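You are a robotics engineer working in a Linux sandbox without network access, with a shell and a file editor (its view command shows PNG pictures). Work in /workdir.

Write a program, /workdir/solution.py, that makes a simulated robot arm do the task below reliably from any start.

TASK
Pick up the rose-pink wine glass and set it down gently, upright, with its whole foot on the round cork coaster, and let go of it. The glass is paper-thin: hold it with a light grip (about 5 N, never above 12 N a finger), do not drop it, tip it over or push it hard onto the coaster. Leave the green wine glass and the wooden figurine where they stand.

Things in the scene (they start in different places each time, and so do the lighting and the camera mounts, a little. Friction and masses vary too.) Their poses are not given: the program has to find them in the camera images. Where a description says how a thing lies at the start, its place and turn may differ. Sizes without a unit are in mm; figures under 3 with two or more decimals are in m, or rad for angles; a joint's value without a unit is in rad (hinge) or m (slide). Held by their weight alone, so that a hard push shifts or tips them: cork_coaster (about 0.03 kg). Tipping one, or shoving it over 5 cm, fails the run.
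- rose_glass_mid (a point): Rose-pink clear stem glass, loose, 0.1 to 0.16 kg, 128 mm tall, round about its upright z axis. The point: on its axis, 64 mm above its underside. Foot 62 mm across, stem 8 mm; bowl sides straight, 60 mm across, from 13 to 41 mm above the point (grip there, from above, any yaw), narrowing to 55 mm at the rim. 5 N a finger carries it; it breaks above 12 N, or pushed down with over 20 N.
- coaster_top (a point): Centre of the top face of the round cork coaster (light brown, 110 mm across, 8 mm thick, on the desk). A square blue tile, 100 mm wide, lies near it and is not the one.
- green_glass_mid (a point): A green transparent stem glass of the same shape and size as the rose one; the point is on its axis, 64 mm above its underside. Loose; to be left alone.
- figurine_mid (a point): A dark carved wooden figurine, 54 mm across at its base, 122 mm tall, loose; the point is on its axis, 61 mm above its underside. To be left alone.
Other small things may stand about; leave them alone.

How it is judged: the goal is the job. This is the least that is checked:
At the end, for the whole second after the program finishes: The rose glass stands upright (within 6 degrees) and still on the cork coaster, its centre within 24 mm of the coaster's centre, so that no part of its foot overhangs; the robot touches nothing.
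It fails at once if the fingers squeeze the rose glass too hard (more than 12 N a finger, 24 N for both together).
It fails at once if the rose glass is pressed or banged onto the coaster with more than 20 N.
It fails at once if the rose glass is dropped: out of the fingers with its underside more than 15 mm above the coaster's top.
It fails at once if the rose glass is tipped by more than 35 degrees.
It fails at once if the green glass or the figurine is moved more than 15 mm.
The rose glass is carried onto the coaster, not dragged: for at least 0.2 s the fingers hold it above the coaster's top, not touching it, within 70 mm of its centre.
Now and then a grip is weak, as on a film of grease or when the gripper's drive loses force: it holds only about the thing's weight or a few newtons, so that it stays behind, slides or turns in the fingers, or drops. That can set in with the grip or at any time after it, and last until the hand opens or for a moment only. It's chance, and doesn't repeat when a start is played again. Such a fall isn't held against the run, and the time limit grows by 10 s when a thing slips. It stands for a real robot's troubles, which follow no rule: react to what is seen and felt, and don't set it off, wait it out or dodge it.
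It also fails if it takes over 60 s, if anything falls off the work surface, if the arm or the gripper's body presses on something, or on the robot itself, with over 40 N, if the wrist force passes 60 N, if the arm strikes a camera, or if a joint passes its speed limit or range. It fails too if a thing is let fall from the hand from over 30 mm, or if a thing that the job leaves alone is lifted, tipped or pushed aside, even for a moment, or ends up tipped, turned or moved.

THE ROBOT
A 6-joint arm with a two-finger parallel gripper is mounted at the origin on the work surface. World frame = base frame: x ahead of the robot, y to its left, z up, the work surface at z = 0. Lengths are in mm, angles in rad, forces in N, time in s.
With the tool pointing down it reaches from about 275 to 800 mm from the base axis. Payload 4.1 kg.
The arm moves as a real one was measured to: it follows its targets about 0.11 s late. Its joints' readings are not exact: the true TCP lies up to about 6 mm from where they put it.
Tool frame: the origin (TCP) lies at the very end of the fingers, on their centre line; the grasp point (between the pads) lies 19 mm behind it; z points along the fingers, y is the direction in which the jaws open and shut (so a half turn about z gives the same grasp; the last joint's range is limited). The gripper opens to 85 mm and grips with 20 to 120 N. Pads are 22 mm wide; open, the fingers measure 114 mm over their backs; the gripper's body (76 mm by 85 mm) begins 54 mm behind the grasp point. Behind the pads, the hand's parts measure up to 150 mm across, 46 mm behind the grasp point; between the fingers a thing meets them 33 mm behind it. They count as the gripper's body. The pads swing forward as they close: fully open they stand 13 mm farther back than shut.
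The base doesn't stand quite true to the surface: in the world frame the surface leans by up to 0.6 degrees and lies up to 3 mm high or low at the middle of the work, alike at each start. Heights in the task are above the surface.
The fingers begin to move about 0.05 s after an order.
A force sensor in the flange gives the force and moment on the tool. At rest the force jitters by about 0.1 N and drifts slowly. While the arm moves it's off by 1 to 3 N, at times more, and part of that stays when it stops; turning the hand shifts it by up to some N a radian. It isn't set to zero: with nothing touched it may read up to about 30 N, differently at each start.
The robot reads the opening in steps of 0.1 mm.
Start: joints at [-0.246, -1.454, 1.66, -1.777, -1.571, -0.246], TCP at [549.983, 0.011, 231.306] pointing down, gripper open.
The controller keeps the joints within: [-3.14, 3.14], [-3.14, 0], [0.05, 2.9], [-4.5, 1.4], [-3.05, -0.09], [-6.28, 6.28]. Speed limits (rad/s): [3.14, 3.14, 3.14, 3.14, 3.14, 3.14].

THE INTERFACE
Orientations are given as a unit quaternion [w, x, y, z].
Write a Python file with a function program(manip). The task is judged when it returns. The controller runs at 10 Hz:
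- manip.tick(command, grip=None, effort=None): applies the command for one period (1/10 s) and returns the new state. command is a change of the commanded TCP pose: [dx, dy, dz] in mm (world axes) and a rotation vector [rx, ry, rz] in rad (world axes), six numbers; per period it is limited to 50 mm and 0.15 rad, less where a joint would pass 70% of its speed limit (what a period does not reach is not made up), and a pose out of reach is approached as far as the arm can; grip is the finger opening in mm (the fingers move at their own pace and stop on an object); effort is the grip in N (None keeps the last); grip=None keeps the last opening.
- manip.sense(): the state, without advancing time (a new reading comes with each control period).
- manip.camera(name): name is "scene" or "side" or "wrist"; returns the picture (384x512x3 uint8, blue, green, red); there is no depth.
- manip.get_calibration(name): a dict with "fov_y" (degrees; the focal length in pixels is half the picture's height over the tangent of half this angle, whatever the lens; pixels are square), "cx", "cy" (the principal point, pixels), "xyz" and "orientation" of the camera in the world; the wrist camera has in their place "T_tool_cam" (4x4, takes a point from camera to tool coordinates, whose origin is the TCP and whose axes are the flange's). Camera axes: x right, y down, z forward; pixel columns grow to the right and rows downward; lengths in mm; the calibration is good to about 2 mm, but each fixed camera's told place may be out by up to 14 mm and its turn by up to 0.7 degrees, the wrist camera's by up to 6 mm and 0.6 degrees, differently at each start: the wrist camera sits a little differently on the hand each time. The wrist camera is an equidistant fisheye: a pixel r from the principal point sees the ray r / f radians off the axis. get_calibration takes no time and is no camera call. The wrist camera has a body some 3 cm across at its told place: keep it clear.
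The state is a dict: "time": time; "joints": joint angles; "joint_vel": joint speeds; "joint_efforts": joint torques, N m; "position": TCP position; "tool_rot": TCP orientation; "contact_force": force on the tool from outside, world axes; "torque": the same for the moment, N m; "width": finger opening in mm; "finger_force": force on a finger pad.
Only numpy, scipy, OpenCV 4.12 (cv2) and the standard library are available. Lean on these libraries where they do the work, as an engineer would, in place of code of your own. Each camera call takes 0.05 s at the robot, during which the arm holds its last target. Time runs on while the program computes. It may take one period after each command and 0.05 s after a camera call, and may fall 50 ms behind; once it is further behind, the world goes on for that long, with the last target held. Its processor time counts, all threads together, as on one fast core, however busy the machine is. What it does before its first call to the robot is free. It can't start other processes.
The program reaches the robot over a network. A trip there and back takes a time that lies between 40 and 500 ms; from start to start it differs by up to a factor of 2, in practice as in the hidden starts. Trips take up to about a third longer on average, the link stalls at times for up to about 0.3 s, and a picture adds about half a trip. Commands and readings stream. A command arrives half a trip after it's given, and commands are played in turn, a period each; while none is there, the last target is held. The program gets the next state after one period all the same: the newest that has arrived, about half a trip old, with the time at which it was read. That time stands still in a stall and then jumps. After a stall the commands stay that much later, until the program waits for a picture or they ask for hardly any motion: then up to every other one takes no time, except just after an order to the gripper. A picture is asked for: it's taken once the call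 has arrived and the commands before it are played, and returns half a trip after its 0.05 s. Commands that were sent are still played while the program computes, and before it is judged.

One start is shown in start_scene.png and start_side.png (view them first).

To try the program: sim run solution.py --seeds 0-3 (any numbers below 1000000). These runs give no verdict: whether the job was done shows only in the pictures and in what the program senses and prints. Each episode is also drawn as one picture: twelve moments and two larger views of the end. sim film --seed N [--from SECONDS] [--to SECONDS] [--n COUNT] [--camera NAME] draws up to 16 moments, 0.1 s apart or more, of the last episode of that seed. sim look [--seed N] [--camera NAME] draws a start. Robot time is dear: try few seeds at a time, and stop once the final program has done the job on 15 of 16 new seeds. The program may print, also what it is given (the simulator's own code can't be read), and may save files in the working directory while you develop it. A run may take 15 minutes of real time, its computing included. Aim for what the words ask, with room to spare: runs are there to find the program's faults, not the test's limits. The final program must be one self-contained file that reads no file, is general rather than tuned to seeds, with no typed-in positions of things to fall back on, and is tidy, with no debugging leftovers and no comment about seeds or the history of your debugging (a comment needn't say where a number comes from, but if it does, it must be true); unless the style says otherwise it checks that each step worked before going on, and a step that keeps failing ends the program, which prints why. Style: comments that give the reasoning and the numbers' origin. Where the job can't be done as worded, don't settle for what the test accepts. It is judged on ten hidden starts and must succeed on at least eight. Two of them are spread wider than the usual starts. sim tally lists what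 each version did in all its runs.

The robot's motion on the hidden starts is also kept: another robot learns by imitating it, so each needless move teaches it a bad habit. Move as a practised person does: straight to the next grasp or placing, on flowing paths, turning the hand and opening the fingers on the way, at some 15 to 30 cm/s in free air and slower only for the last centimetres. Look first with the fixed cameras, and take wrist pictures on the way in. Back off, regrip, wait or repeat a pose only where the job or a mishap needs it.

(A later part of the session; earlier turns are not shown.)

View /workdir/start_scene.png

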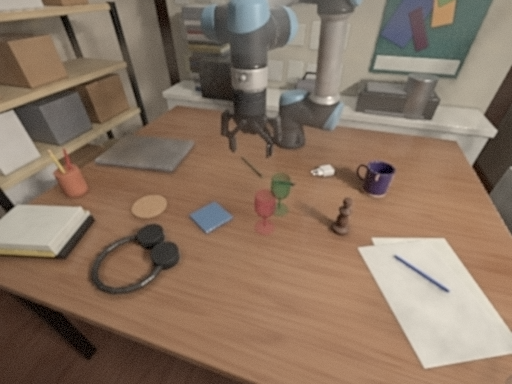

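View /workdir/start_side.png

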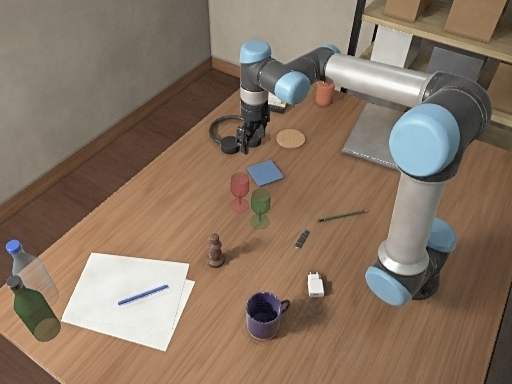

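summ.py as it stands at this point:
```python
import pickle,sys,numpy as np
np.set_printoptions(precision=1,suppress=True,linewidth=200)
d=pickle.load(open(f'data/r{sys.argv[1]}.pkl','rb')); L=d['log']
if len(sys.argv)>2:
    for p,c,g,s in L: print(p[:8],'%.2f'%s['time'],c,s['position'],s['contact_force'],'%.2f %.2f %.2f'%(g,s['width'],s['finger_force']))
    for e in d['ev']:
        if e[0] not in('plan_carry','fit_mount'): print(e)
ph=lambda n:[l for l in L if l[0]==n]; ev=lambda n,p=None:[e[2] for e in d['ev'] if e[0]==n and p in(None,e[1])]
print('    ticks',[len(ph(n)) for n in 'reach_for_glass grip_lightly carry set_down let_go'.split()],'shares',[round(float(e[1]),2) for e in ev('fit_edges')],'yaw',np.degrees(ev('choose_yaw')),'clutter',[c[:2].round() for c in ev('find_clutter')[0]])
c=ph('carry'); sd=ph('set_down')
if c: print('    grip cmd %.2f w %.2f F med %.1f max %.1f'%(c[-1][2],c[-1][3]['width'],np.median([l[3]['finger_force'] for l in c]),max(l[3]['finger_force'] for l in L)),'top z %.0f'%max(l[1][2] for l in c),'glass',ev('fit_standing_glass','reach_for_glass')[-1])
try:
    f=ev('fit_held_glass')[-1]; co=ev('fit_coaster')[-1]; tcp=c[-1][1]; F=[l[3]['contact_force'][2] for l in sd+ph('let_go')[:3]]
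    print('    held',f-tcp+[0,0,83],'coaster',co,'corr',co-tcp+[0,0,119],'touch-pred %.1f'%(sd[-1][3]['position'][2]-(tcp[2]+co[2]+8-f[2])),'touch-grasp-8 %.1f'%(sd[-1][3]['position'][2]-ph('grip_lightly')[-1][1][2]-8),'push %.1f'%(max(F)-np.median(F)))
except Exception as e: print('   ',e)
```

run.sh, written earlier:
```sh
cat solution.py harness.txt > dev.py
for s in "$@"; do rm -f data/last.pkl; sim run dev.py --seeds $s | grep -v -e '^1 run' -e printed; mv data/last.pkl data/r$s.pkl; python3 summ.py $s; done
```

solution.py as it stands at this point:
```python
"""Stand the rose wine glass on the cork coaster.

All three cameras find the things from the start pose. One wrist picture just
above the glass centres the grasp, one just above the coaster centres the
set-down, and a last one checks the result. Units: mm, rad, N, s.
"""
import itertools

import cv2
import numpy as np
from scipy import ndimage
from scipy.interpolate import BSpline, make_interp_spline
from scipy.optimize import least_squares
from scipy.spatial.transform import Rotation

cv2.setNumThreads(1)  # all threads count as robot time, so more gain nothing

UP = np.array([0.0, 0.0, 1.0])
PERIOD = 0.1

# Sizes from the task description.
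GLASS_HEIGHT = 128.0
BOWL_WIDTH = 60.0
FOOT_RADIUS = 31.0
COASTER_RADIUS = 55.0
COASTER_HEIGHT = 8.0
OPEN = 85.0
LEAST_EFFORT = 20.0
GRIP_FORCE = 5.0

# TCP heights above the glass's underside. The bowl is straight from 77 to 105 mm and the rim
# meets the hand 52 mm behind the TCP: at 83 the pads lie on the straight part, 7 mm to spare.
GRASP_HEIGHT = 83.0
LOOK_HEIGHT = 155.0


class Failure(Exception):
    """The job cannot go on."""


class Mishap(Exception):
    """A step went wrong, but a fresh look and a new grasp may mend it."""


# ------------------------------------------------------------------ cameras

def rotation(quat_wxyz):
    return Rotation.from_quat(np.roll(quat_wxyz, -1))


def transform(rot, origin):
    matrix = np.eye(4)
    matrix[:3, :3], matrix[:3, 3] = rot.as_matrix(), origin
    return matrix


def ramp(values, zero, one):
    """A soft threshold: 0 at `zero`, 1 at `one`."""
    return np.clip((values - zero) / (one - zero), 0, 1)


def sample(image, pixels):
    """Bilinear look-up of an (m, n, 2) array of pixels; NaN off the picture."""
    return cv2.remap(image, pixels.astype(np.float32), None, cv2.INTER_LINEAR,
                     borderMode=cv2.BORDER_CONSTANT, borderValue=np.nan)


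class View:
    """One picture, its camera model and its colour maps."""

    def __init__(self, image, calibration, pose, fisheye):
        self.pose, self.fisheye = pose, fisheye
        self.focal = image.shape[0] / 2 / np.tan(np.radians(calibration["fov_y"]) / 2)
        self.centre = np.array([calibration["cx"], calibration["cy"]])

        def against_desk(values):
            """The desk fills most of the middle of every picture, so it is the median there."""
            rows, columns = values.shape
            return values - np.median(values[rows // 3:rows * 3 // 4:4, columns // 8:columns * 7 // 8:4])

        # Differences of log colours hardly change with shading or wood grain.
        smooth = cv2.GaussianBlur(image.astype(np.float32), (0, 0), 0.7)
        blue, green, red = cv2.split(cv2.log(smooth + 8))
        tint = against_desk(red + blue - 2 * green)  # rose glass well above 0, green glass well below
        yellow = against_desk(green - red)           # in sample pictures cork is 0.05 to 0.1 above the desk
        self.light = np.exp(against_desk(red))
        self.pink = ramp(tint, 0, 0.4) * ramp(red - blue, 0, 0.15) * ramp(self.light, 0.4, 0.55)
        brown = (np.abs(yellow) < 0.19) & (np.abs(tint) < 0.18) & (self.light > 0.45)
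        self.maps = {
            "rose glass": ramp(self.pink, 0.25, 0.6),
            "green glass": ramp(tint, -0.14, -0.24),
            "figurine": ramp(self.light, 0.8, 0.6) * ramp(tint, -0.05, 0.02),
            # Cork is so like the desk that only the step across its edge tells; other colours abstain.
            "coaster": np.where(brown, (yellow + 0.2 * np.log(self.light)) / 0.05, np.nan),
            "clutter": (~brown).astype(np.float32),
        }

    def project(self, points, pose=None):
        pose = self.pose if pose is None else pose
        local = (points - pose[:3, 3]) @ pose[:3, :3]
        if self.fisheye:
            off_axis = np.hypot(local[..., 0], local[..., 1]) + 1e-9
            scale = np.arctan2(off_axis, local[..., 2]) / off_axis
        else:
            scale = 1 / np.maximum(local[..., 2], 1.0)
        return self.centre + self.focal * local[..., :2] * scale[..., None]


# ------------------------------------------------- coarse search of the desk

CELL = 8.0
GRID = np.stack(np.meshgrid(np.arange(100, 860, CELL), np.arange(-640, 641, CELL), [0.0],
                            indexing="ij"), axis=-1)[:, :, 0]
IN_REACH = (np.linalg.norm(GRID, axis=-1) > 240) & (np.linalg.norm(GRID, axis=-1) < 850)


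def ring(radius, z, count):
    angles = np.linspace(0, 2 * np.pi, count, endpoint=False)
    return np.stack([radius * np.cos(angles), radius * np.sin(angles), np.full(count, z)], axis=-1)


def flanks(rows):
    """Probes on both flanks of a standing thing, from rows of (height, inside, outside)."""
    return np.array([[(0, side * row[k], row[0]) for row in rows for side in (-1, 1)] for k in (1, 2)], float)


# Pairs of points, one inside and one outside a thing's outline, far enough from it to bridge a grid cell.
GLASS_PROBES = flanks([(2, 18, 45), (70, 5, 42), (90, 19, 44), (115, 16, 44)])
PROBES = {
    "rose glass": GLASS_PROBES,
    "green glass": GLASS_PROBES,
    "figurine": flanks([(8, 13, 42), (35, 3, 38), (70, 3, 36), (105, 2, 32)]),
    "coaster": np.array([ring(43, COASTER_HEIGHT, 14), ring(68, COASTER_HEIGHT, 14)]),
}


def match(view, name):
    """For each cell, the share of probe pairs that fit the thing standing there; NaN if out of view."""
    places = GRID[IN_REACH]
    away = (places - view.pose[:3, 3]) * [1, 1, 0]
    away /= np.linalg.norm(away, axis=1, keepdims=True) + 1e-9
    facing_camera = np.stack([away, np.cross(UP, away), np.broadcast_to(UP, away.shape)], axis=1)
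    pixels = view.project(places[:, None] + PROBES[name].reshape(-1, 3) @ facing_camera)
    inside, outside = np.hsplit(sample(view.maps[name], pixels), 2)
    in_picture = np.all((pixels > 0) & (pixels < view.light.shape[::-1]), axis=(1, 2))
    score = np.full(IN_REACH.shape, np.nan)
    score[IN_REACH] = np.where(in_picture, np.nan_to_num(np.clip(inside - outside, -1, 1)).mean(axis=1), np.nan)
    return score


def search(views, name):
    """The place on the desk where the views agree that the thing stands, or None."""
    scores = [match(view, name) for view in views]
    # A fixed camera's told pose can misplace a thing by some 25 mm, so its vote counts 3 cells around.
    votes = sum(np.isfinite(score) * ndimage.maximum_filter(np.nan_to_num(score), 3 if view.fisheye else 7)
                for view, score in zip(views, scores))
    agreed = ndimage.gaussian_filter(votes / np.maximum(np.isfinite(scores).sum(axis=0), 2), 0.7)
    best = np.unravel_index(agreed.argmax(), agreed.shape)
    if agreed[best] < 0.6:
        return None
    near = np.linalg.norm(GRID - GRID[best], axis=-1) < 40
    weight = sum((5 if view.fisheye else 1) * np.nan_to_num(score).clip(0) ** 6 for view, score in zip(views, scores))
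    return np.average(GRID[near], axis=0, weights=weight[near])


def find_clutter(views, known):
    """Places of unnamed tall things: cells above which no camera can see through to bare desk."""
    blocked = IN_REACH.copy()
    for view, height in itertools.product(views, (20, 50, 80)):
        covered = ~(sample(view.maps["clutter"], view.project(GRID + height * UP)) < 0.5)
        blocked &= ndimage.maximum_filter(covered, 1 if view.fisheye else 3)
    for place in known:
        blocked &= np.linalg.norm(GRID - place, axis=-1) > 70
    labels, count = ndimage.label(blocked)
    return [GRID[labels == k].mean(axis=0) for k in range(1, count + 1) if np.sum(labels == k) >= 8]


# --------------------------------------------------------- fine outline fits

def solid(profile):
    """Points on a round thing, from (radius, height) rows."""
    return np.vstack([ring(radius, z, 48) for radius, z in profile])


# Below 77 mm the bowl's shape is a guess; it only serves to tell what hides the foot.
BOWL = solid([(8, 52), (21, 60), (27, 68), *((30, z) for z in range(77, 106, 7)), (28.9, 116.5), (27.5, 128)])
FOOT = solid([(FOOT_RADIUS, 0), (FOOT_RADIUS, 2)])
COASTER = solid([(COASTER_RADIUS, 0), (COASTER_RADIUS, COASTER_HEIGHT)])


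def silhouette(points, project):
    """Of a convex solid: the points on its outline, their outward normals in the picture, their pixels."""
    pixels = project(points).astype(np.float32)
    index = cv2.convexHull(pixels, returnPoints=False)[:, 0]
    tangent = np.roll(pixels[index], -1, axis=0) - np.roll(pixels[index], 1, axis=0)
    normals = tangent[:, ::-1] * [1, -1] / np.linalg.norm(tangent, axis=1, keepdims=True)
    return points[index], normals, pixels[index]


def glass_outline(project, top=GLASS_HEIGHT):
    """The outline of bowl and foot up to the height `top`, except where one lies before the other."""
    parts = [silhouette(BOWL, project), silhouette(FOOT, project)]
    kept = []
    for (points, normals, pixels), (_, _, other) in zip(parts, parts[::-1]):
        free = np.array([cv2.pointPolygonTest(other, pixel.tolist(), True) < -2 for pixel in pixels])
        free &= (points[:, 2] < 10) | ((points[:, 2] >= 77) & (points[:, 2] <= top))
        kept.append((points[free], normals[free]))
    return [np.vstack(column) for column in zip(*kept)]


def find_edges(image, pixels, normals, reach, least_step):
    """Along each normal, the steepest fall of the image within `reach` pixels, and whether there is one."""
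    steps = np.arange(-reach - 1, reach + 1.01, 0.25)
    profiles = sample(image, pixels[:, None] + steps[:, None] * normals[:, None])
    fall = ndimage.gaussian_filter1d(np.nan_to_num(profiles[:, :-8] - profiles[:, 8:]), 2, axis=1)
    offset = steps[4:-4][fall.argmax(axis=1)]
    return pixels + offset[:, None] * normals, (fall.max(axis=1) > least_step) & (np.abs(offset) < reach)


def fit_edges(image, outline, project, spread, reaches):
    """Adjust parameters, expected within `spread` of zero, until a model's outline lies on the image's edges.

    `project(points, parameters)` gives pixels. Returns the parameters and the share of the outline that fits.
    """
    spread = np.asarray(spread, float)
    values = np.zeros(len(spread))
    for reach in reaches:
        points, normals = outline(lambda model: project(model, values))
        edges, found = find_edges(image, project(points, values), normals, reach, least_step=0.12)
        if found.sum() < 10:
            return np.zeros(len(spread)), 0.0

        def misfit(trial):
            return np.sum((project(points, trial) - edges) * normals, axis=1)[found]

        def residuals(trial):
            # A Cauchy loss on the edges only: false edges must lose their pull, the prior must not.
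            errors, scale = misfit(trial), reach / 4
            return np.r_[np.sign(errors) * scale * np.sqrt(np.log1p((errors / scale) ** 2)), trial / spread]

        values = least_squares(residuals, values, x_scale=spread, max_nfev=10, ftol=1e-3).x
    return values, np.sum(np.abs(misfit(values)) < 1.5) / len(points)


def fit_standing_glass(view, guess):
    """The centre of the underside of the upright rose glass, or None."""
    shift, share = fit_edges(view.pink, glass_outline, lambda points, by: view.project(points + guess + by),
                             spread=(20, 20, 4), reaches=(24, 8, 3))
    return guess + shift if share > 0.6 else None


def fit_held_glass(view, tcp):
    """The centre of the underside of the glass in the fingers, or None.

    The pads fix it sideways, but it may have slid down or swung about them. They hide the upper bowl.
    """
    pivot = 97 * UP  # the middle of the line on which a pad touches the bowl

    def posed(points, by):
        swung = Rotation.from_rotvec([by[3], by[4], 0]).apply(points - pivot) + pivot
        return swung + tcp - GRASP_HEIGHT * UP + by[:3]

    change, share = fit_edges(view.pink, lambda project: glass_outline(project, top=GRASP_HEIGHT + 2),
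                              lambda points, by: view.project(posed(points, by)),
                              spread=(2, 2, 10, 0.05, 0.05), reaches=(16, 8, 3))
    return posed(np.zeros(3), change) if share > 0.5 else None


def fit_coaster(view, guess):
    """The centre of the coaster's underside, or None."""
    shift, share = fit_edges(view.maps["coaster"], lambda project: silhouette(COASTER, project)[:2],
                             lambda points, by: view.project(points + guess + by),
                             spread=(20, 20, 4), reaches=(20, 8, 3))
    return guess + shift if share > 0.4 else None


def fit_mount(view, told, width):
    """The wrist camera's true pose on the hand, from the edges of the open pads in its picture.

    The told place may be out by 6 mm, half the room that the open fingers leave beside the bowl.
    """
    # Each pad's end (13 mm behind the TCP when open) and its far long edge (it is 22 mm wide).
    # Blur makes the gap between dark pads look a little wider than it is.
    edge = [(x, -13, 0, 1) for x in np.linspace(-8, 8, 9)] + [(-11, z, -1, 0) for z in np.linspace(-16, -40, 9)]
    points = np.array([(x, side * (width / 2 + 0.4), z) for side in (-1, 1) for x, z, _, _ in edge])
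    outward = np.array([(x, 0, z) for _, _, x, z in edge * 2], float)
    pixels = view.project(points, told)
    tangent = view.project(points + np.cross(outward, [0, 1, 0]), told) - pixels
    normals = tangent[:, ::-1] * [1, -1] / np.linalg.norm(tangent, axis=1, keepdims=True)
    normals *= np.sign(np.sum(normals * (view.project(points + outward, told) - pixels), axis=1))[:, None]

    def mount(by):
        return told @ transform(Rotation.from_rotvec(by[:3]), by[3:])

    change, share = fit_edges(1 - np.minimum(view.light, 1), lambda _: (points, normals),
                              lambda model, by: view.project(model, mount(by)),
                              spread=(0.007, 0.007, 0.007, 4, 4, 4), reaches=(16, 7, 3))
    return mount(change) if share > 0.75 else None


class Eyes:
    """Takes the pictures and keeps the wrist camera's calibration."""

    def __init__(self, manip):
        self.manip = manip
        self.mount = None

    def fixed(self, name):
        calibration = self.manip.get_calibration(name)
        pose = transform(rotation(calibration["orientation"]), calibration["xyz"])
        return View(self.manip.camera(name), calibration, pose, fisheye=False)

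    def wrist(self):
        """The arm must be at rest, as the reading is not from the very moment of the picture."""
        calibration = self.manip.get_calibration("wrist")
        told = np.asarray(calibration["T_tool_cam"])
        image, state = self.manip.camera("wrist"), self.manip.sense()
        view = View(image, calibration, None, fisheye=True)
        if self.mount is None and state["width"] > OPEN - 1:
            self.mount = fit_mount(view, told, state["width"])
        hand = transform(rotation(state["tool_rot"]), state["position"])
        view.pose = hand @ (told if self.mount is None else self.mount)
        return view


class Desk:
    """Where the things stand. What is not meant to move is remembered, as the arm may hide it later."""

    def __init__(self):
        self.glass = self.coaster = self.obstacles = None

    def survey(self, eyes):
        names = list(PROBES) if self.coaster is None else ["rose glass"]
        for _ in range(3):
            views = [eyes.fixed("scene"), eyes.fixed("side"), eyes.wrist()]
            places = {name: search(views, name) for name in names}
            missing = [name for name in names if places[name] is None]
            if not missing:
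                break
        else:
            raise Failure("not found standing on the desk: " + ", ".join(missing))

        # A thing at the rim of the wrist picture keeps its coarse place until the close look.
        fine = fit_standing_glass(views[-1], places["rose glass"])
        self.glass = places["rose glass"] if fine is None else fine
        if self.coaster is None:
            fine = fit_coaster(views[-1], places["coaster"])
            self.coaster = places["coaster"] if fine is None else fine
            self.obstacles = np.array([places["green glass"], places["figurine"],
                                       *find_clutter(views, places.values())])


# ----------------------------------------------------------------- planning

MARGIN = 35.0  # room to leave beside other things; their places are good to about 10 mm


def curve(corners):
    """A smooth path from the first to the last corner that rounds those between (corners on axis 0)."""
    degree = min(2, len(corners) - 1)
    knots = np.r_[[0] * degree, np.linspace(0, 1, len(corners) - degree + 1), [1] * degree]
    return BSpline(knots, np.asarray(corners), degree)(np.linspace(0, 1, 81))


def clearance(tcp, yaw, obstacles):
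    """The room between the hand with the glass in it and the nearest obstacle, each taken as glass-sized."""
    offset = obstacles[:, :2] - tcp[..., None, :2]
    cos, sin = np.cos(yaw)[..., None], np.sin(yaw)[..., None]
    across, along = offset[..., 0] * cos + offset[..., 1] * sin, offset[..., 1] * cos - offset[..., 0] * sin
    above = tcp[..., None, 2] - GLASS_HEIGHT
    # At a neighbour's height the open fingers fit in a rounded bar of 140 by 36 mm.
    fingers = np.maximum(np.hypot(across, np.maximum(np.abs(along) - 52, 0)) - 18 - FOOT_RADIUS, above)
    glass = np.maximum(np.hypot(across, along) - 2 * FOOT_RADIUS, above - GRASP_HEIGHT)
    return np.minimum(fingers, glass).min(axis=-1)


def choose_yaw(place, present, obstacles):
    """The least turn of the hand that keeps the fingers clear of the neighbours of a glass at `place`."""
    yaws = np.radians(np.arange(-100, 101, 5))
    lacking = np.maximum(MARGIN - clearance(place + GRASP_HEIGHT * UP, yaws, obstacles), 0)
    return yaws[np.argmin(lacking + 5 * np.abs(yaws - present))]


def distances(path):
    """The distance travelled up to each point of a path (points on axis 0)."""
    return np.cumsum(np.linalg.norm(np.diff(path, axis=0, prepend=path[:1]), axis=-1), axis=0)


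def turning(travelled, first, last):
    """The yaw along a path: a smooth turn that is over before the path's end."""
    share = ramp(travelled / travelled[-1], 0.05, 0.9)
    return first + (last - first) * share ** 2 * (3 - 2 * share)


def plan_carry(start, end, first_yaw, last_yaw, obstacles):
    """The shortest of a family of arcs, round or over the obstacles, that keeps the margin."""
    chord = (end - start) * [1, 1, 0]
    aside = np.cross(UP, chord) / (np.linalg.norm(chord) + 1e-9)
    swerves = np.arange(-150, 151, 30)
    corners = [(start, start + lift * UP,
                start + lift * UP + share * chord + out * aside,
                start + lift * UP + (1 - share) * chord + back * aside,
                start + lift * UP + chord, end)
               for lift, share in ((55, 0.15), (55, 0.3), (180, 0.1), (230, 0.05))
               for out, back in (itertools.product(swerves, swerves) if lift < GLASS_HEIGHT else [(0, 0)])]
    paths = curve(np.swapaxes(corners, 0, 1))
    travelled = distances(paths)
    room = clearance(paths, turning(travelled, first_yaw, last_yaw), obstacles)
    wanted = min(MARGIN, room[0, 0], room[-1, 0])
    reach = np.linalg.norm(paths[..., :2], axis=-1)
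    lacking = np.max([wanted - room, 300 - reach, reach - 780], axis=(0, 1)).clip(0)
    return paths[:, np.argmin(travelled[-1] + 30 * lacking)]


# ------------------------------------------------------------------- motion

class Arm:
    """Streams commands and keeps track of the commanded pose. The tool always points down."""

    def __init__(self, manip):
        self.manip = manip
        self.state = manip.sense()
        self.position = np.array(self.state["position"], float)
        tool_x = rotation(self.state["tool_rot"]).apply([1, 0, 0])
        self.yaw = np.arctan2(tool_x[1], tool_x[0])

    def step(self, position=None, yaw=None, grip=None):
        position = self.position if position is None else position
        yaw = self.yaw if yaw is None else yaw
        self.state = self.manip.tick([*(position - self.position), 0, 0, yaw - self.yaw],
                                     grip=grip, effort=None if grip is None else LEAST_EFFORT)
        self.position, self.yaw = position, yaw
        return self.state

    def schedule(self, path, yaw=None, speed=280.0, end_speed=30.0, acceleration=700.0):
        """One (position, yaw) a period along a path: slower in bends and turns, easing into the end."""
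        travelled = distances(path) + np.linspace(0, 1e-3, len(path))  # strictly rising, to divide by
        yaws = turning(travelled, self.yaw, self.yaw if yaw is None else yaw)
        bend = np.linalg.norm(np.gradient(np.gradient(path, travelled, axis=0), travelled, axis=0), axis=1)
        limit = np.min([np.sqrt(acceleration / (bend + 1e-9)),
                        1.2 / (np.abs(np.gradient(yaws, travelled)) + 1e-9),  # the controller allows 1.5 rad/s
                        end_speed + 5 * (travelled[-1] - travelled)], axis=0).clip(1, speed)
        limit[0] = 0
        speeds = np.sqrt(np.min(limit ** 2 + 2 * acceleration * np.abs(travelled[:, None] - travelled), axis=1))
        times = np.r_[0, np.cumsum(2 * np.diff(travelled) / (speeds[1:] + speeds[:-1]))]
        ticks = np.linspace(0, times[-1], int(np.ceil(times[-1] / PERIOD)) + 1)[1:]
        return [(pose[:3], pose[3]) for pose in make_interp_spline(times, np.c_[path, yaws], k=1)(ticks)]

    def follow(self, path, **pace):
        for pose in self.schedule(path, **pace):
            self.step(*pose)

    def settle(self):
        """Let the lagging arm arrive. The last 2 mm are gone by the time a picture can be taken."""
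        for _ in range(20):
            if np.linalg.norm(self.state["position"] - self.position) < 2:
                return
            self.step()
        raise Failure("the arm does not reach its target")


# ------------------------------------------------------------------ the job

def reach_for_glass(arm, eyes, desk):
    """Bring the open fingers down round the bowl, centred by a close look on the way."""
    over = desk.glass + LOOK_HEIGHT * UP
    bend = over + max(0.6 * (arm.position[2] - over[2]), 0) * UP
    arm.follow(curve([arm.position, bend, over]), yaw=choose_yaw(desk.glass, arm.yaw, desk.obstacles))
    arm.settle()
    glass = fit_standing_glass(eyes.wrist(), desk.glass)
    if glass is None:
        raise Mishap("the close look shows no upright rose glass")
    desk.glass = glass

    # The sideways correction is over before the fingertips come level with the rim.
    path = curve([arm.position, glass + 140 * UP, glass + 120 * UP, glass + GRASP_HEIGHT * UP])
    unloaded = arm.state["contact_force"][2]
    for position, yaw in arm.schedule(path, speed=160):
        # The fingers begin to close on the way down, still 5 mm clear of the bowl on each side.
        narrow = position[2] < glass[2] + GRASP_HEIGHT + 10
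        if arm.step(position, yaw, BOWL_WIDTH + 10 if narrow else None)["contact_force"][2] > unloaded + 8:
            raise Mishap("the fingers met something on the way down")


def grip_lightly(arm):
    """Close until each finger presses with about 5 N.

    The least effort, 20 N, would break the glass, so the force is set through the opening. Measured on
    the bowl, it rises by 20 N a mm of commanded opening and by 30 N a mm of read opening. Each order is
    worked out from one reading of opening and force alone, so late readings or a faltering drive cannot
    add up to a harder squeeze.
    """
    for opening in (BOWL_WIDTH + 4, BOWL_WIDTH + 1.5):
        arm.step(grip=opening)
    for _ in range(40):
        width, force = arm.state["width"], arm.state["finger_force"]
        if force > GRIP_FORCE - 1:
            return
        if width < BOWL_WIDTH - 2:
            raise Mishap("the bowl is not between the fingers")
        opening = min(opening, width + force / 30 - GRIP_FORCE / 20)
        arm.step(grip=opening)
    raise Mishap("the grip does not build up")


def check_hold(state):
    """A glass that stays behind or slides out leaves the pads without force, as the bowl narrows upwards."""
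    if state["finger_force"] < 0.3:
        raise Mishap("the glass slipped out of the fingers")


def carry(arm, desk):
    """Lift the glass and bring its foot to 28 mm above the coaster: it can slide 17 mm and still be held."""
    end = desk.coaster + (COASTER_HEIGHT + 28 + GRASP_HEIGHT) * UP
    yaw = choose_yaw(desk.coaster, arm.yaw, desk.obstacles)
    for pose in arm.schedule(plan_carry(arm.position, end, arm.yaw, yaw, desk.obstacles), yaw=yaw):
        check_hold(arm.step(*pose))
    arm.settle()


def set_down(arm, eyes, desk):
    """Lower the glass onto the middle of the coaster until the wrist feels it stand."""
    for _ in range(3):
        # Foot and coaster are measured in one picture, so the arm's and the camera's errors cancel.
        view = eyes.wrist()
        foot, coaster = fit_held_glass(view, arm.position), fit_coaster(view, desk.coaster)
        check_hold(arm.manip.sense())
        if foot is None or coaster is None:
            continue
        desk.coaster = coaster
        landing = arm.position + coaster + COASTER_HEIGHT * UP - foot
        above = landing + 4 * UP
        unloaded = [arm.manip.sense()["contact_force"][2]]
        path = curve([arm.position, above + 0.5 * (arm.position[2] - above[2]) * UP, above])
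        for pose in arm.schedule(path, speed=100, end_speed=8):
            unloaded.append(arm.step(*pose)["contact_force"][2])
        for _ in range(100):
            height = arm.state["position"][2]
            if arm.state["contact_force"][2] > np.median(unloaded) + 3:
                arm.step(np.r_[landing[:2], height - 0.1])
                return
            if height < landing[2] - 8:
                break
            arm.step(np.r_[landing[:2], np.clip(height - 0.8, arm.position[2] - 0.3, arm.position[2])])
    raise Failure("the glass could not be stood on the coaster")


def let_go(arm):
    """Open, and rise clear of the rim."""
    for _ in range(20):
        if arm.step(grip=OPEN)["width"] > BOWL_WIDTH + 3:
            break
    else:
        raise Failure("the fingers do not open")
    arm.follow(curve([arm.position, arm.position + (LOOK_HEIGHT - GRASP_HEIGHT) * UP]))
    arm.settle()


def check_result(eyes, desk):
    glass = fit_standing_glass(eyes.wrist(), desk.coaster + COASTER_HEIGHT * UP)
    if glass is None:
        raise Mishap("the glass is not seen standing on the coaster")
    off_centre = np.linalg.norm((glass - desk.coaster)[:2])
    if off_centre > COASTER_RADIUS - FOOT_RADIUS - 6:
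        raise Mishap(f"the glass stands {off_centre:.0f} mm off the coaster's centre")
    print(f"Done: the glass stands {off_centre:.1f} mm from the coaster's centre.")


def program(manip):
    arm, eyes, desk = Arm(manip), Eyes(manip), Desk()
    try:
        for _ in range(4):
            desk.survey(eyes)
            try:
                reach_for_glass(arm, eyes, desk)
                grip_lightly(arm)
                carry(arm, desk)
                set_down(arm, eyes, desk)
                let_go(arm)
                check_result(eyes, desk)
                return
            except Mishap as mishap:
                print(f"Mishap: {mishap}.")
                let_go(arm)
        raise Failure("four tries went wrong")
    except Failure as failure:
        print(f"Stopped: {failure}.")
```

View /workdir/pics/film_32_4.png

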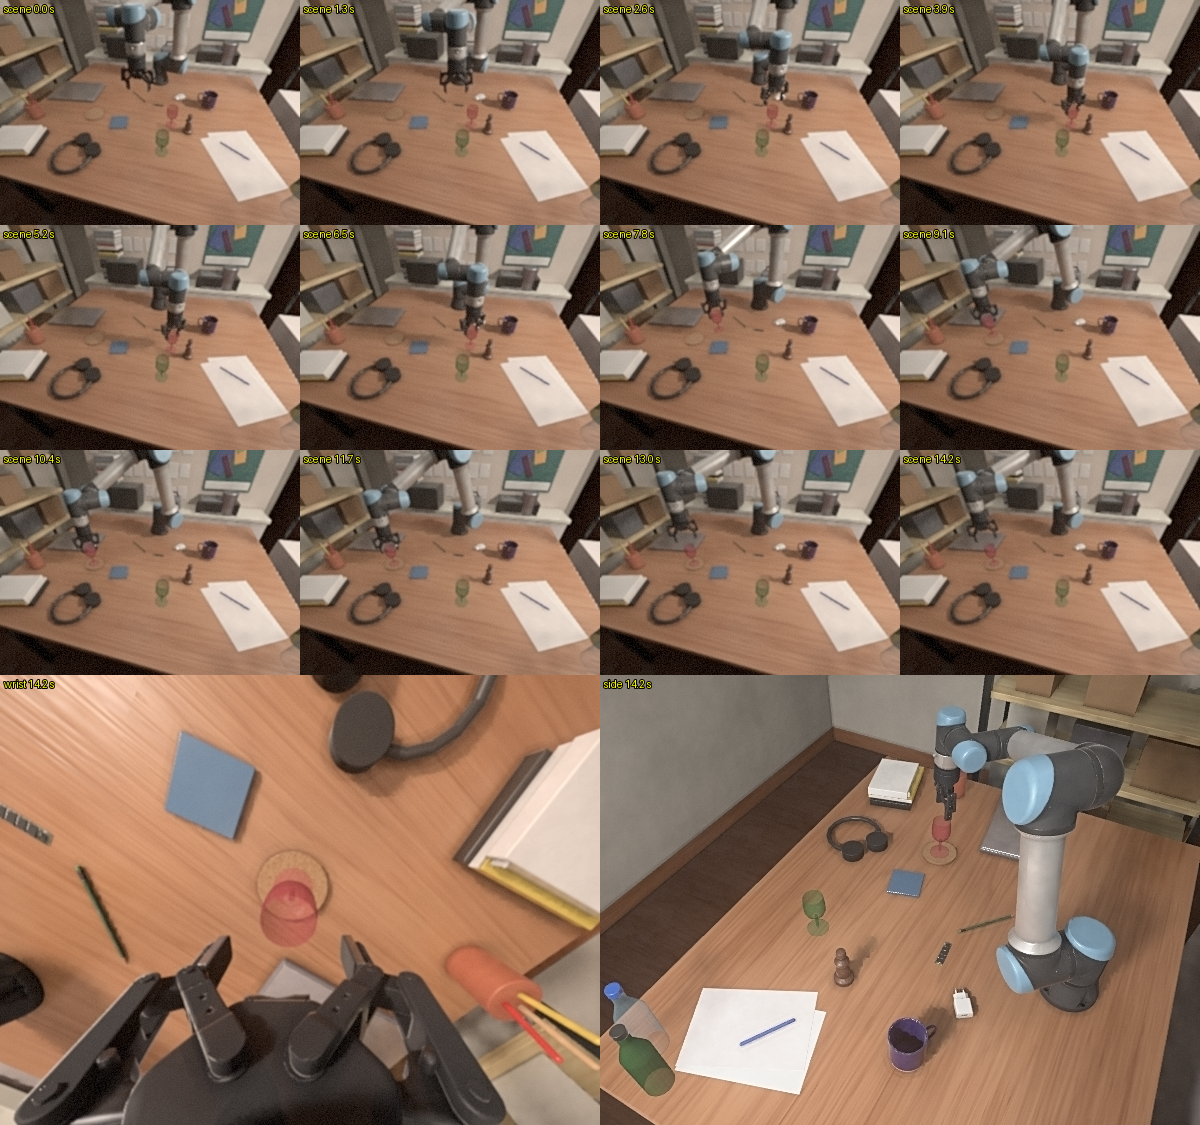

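```bash
cd /workdir; python3 summ.py 4 v | grep grip_lig | cut -c1-14,50-; python3 - <<'E'
s=open('solution.py').read()
def rep(a,b):
    global s
    assert s.count(a)==1,a
    s=s.replace(a,b)
rep('''        self.maps = {''','''        tile = (blue > red) & (np.abs(tint) < 0.25) & (self.light > 0.35)
        self.maps = {''')
rep('(~brown).astype','(~brown & ~tile).astype')
rep('(BOWL_WIDTH + 4, BOWL_WIDTH + 1.5):','BOWL_WIDTH + np.array([4, 1.5, 0.6, 0.15]):')
rep('''    corners = [(start, start + lift * UP,
''','''    # The lift starts straight up, so that the fingers do not brush over a glass that stays behind.
    corners = [(start, start + 15 * UP, start + lift * UP,
''')
a=s.index('def check_hold'); b=s.index('def let_go')
s=s[:a]+'''def holding(state):
    """A glass that stays behind or slides out leaves the pads without force, as the bowl narrows upwards."""
    return state["finger_force"] > 0.2


def carry(arm, desk):
    """Lift the glass and bring its foot to 25 mm above the coaster: it can slide 17 mm and still be held."""
    end = np.r_[desk.coaster[:2], desk.glass[2] + COASTER_HEIGHT + 25 + GRASP_HEIGHT]
    yaw = choose_yaw(desk.coaster, arm.yaw, desk.obstacles)
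    for pose in arm.schedule(plan_carry(arm.position, end, arm.yaw, yaw, desk.obstacles), yaw=yaw, speed=250):
        if not holding(arm.step(*pose)):
            confirm_hold(arm)
    arm.settle()


def confirm_hold(arm):
    arm.settle()
    if not holding(arm.step()):
        raise Mishap("the glass slipped out of the fingers")


def set_down(arm, eyes, desk):
    """Lower the glass onto the middle of the coaster until the wrist feels it stand."""
    for _ in range(3):
        # Foot and coaster are measured in one picture, so the arm's and the camera's errors cancel.
        view = eyes.wrist()
        foot, coaster = fit_held_glass(view, arm.position), fit_coaster(view, desk.coaster)
        if not holding(arm.manip.sense()):
            confirm_hold(arm)
        if foot is None or coaster is None:
            continue
        desk.coaster = coaster
        landing = arm.position + coaster + COASTER_HEIGHT * UP - foot
        above = landing + 3 * UP
        unloaded = [arm.manip.sense()["contact_force"][2]]
        path = curve([arm.position, above + 0.5 * (arm.position[2] - above[2]) * UP, above])
        for pose in arm.schedule(path, speed=100, end_speed=8):
            unloaded.append(arm.step(*pose)["contact_force"][2])
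        for _ in range(100):
            height = arm.state["position"][2]
            if not holding(arm.state):
                confirm_hold(arm)
            if arm.state["contact_force"][2] > np.median(unloaded) + 3:
                arm.step(np.r_[landing[:2], height - 0.1])
                return
            if height < landing[2] - 8:
                break
            arm.step(np.r_[landing[:2], np.clip(height - 0.8, arm.position[2] - 0.3, arm.position[2])])
    raise Failure("the glass could not be stood on the coaster")


'''+s[b:]
open('solution.py','w').write(s)
E
bash run.sh 5 6 7 8 9 11 13 14 17 20 22 23 | grep -v drawn | sed 's/clutter.*//; s/(forces.*limit)//'
```

```text
grip_lig 3.17 7.9] [-4.3 -1.6 -1.2] 64.00 70.04 0.00
grip_lig 3.26 5.7] [-3.7 -1.9 -2.4] 61.50 64.17 0.00
grip_lig 3.36 5.2] [-4.2 -1.3 -1.2] 61.50 61.49 0.00
grip_lig 3.47 5.2] [-3.9 -1.6 -1.3] 61.24 61.49 0.00
grip_lig 3.57 5.2] [-3.8 -1.4 -0.9] 61.24 61.28 0.00
grip_lig 3.66 5.2] [-4.  -1.5 -1.1] 61.03 61.28 0.00
grip_lig 3.77 5.2] [-3.8 -1.5 -1.4] 61.03 61.08 0.00
grip_lig 3.87 5.2] [-3.9 -1.8 -1.1] 60.83 61.08 0.00
grip_lig 3.97 5.2] [-3.9 -1.5 -1.2] 60.83 60.87 0.00
grip_lig 3.97 5.2] [-3.9 -1.5 -1.2] 60.62 60.87 0.00
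grip_lig 3.97 5.2] [-3.9 -1.5 -1.2] 60.62 60.87 0.00
grip_lig 4.27 5.2] [-3.9 -1.5 -1.3] 60.62 60.77 0.00
grip_lig 4.37 5.2] [-3.9 -1.8 -1.2] 60.52 60.67 0.00
grip_lig 4.46 5.2] [-3.9 -1.6 -1.5] 60.42 60.67 0.00
grip_lig 4.57 5.2] [-3.9 -1.7 -1.2] 60.42 60.56 0.00
grip_lig 4.67 5.2] [-4.1 -1.8 -1.4] 60.31 60.46 0.00
grip_lig 4.77 5.2] [-4.2 -1.7 -1. ] 60.21 60.46 0.02
grip_lig 4.87 5.2] [-3.7 -1.5 -1. ] 60.21 60.36 0.11
grip_lig 4.95 5.2] [-3.7 -1.6 -0.9] 60.11 60.36 0.10
grip_lig 5.07 5.2] [-4.1 -1.5 -1.1] 60.11 60.25 0.12
grip_lig 5.17 5.2] [-3.6 -2.  -1.1] 60.01 60.15 0.16
grip_lig 5.26 5.2] [-4. -2. -1.] 59.91 60.15 0.13
grip_lig 5.36 5.2] [-3.9 -1.2 -0.8] 59.91 60.15 0.13
grip_lig 5.47 5.2] [-3.9 -1.6 -0.5] 59.91 59.95 0.51
grip_lig 5.57 5.2] [-3.9 -1.7 -0.5] 59.71 59.95 1.30
grip_lig 5.67 5.2] [-4.  -1.8 -0.5] 59.71 59.95 1.31
grip_lig 5.77 5.2] [-4.2 -1.7  0.9] 59.71 59.84 2.82
grip_lig 5.87 5.3] [-3.9 -1.7 -0.4] 59.69 59.84 4.62
seed 5: ran (15.08 s, 0.25 s of it while the program computed)
  peaks : {'wrist_N': 7.16, 'joint_speed': 0.23}
    Done: the glass stands 0.6 mm from the coaster's centre.
    ticks [32, 9, 36, 34, 12] shares [0.97, 0.8, 1.0, 0.99, 1.0, 0.72, 0.97] yaw [0. 0.] 
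    grip cmd 59.74 w 59.84 F med 4.2 max 4.8 top z 140 glass [383.9 369.9   2.4]
    held [-0.5  0.6 -1. ] coaster [ 424.5 -246.3    6. ] corr [3.7 1.6 6.6] touch-pred -3.5 touch-grasp-8 1.1 push 7.7
seed 6: ran (13.14 s, 0.28 s of it while the program computed)
  peaks : {'wrist_N': 8.18, 'joint_speed': 0.21}
    Done: the glass stands 0.8 mm from the coaster's centre.
    ticks [27, 9, 34, 24, 12] shares [1.0, 1.0, 1.0, 1.0, 1.0, 0.7, 0.99] yaw [  0. -10.] 
    grip cmd 59.74 w 59.84 F med 4.2 max 4.8 top z 265 glass [465.6 251.2   2.5]
    held [0.2 0.2 0.1] coaster [527.4 -28.1   3.9] corr [0.5 0.  4.4] touch-pred -1.0 touch-grasp-8 0.3 push 9.0
seed 7: ran (13.78 s, 0.24 s of it while the program computed)
  peaks : {'wrist_N': 8.06, 'joint_speed': 0.2}
    Done: the glass stands 0.7 mm from the coaster's centre.
    ticks [30, 9, 33, 26, 14] shares [1.0, 0.65, 1.0, 1.0, 1.0, 0.72, 0.99] yaw [0. 0.] 
    grip cmd 59.74 w 59.84 F med 4.2 max 4.9 top z 140 glass [478.1 347.9   1.8]
    held [-0.1  0.3  0.9] coaster [ 519.3 -133.9    4.8] corr [1.5 1.9 6. ] touch-pred -1.4 touch-grasp-8 0.6 push 9.0
seed 8: ran (13.27 s, 0.27 s of it while the program computed)
  peaks : {'wrist_N': 8.13, 'joint_speed': 0.23}
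    Done: the glass stands 0.4 mm from the coaster's centre.
    ticks [21, 13, 25, 36, 13] shares [1.0, 1.0, 1.0, 0.99, 0.98, 0.72, 0.96] yaw [0. 0.] 
    grip cmd 59.73 w 59.84 F med 4.3 max 4.9 top z 142 glass [437.3  46.8   3.9]
    held [-1.5 -0.1 -3.8] coaster [ 536.  -274.1    5.6] corr [1.8 3.2 4.8] touch-pred -4.6 touch-grasp-8 1.0 push 9.2
seed 9: ran (14.62 s, 0.32 s of it while the program computed)
  peaks : {'wrist_N': 7.98, 'joint_speed': 0.19}
    Done: the glass stands 0.5 mm from the coaster's centre.
    ticks [29, 10, 36, 30, 13] shares [1.0, 0.71, 1.0, 0.99, 0.98, 0.72, 0.97] yaw [0. 0.] 
    grip cmd 59.73 w 59.74 F med 4.2 max 4.8 top z 142 glass [462.7 348.    3.8]
    held [-0.8  0.4 -1.6] coaster [ 494.4 -268.4    6. ] corr [1.7 3.4 5.2] touch-pred -2.5 touch-grasp-8 1.2 push 7.8
seed 11: ran (10.61 s, 0.24 s of it while the program computed)
  peaks : {'wrist_N': 7.98, 'joint_speed': 0.17}
    Done: the glass stands 0.7 mm from the coaster's centre.
    ticks [18, 9, 20, 23, 12] shares [1.0, 1.0, 0.94, 1.0, 1.0, 0.72, 0.97] yaw [0. 0.] 
    grip cmd 59.74 w 59.84 F med 4.2 max 4.8 top z 141 glass [548.5 -20.4   2.9]
    held [ 0.1 -0.5  1.1] coaster [ 430.8 -185.3    5.3] corr [4.3 3.7 5.4] touch-pred -0.7 touch-grasp-8 0.5 push 8.7
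seed 13: ran (14.86 s, 0.23 s of it while the program computed)
  peaks : {'wrist_N': 8.86, 'joint_speed': 0.19}
    Done: the glass stands 0.6 mm from the coaster's centre.
    ticks [30, 9, 39, 30, 13] shares [1.0, 0.55, 1.0, 0.94, 1.0, 0.74, 0.99] yaw [15. 15.] 
    grip cmd 59.73 w 59.84 F med 4.2 max 4.9 top z 141 glass [517.2 385.3   2.9]
    held [-0.4  0.1 -0.8] coaster [ 444.3 -278.9    5.5] corr [4.4 6.7 5.6] touch-pred -2.1 touch-grasp-8 1.3 push 9.4
seed 14: ran (13.49 s, 0.27 s of it while the program computed)
  peaks : {'wrist_N': 9.49, 'joint_speed': 0.21}
    Done: the glass stands 0.4 mm from the coaster's centre.
    ticks [22, 11, 25, 35, 13] shares [0.67, 0.67, 1.0, 1.0, 1.0, 1.0, 0.74, 0.97] yaw [0. 0.] 
    grip cmd 59.68 w 59.74 F med 5.2 max 5.9 top z 141 glass [709.7  59.8   3.2]
    held [-0.8  0.3 -1.4] coaster [ 499.5 -234.6    5.8] corr [5.5 2.1 5.6] touch-pred -3.2 touch-grasp-8 0.8 push 9.4
seed 17: ran (12.76 s, 0.25 s of it while the program computed)
  peaks : {'wrist_N': 7.22, 'joint_speed': 0.22}
    Done: the glass stands 0.8 mm from the coaster's centre.
    ticks [20, 12, 26, 27, 14] shares [0.97, 1.0, 0.78, 0.99, 1.0, 0.7, 0.99] yaw [0. 0.] 
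    grip cmd 59.74 w 59.84 F med 4.1 max 4.6 top z 142 glass [464.6 -40.6   3.6]
    held [-0.3 -0.4  0.3] coaster [ 564.4 -387.1    6. ] corr [3.  8.3 5.5] touch-pred -0.8 touch-grasp-8 1.4 push 7.7
seed 20: ran (12.46 s, 0.24 s of it while the program computed)
  peaks : {'wrist_N': 5.16, 'joint_speed': 0.17}
    Done: the glass stands 1.0 mm from the coaster's centre.
    ticks [24, 9, 29, 24, 12] shares [1.0, 0.58, 1.0, 1.0, 1.0, 0.72, 0.97] yaw [0. 0.] 
    grip cmd 59.74 w 59.84 F med 4.2 max 4.6 top z 141 glass [411.  147.6   2.5]
    held [0.2 0.3 0.7] coaster [ 527.9 -263.3    5.3] corr [2.9 3.9 5.8] touch-pred -1.0 touch-grasp-8 1.1 push 6.2
seed 22: ran (14.57 s, 0.24 s of it while the program computed)
  peaks : {'wrist_N': 8.57, 'joint_speed': 0.19}
    Done: the glass stands 0.5 mm from the coaster's centre.
    ticks [25, 9, 40, 34, 12] shares [1.0, 0.94, 1.0, 1.0, 1.0, 0.72, 0.97] yaw [0. 0.] 
    grip cmd 59.74 w 59.84 F med 4.2 max 4.8 top z 265 glass [533.3 257.2   2.3]
    held [-1.5  0.1 -2.7] coaster [ 523.4 -123.     4.3] corr [-0.1  1.   5. ] touch-pred -4.0 touch-grasp-8 0.6 push 9.2
seed 23: ran (13.66 s, 0.28 s of it while the program computed)
  peaks : {'wrist_N': 5.58, 'joint_speed': 0.15}
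    Done: the glass stands 0.6 mm from the coaster's centre.
    ticks [21, 9, 30, 37, 15] shares [1.0, 1.0, 1.0, 1.0, 0.95, 0.74, 0.96] yaw [0. 0.] 
    grip cmd 59.74 w 59.84 F med 4.1 max 4.6 top z 140 glass [510.5 118.9   2.4]
    held [-1.4  0.1 -2.9] coaster [ 553.3 -363.1    5.6] corr [3.  7.1 6.2] touch-pred -4.5 touch-grasp-8 1.6 push 6.8
```

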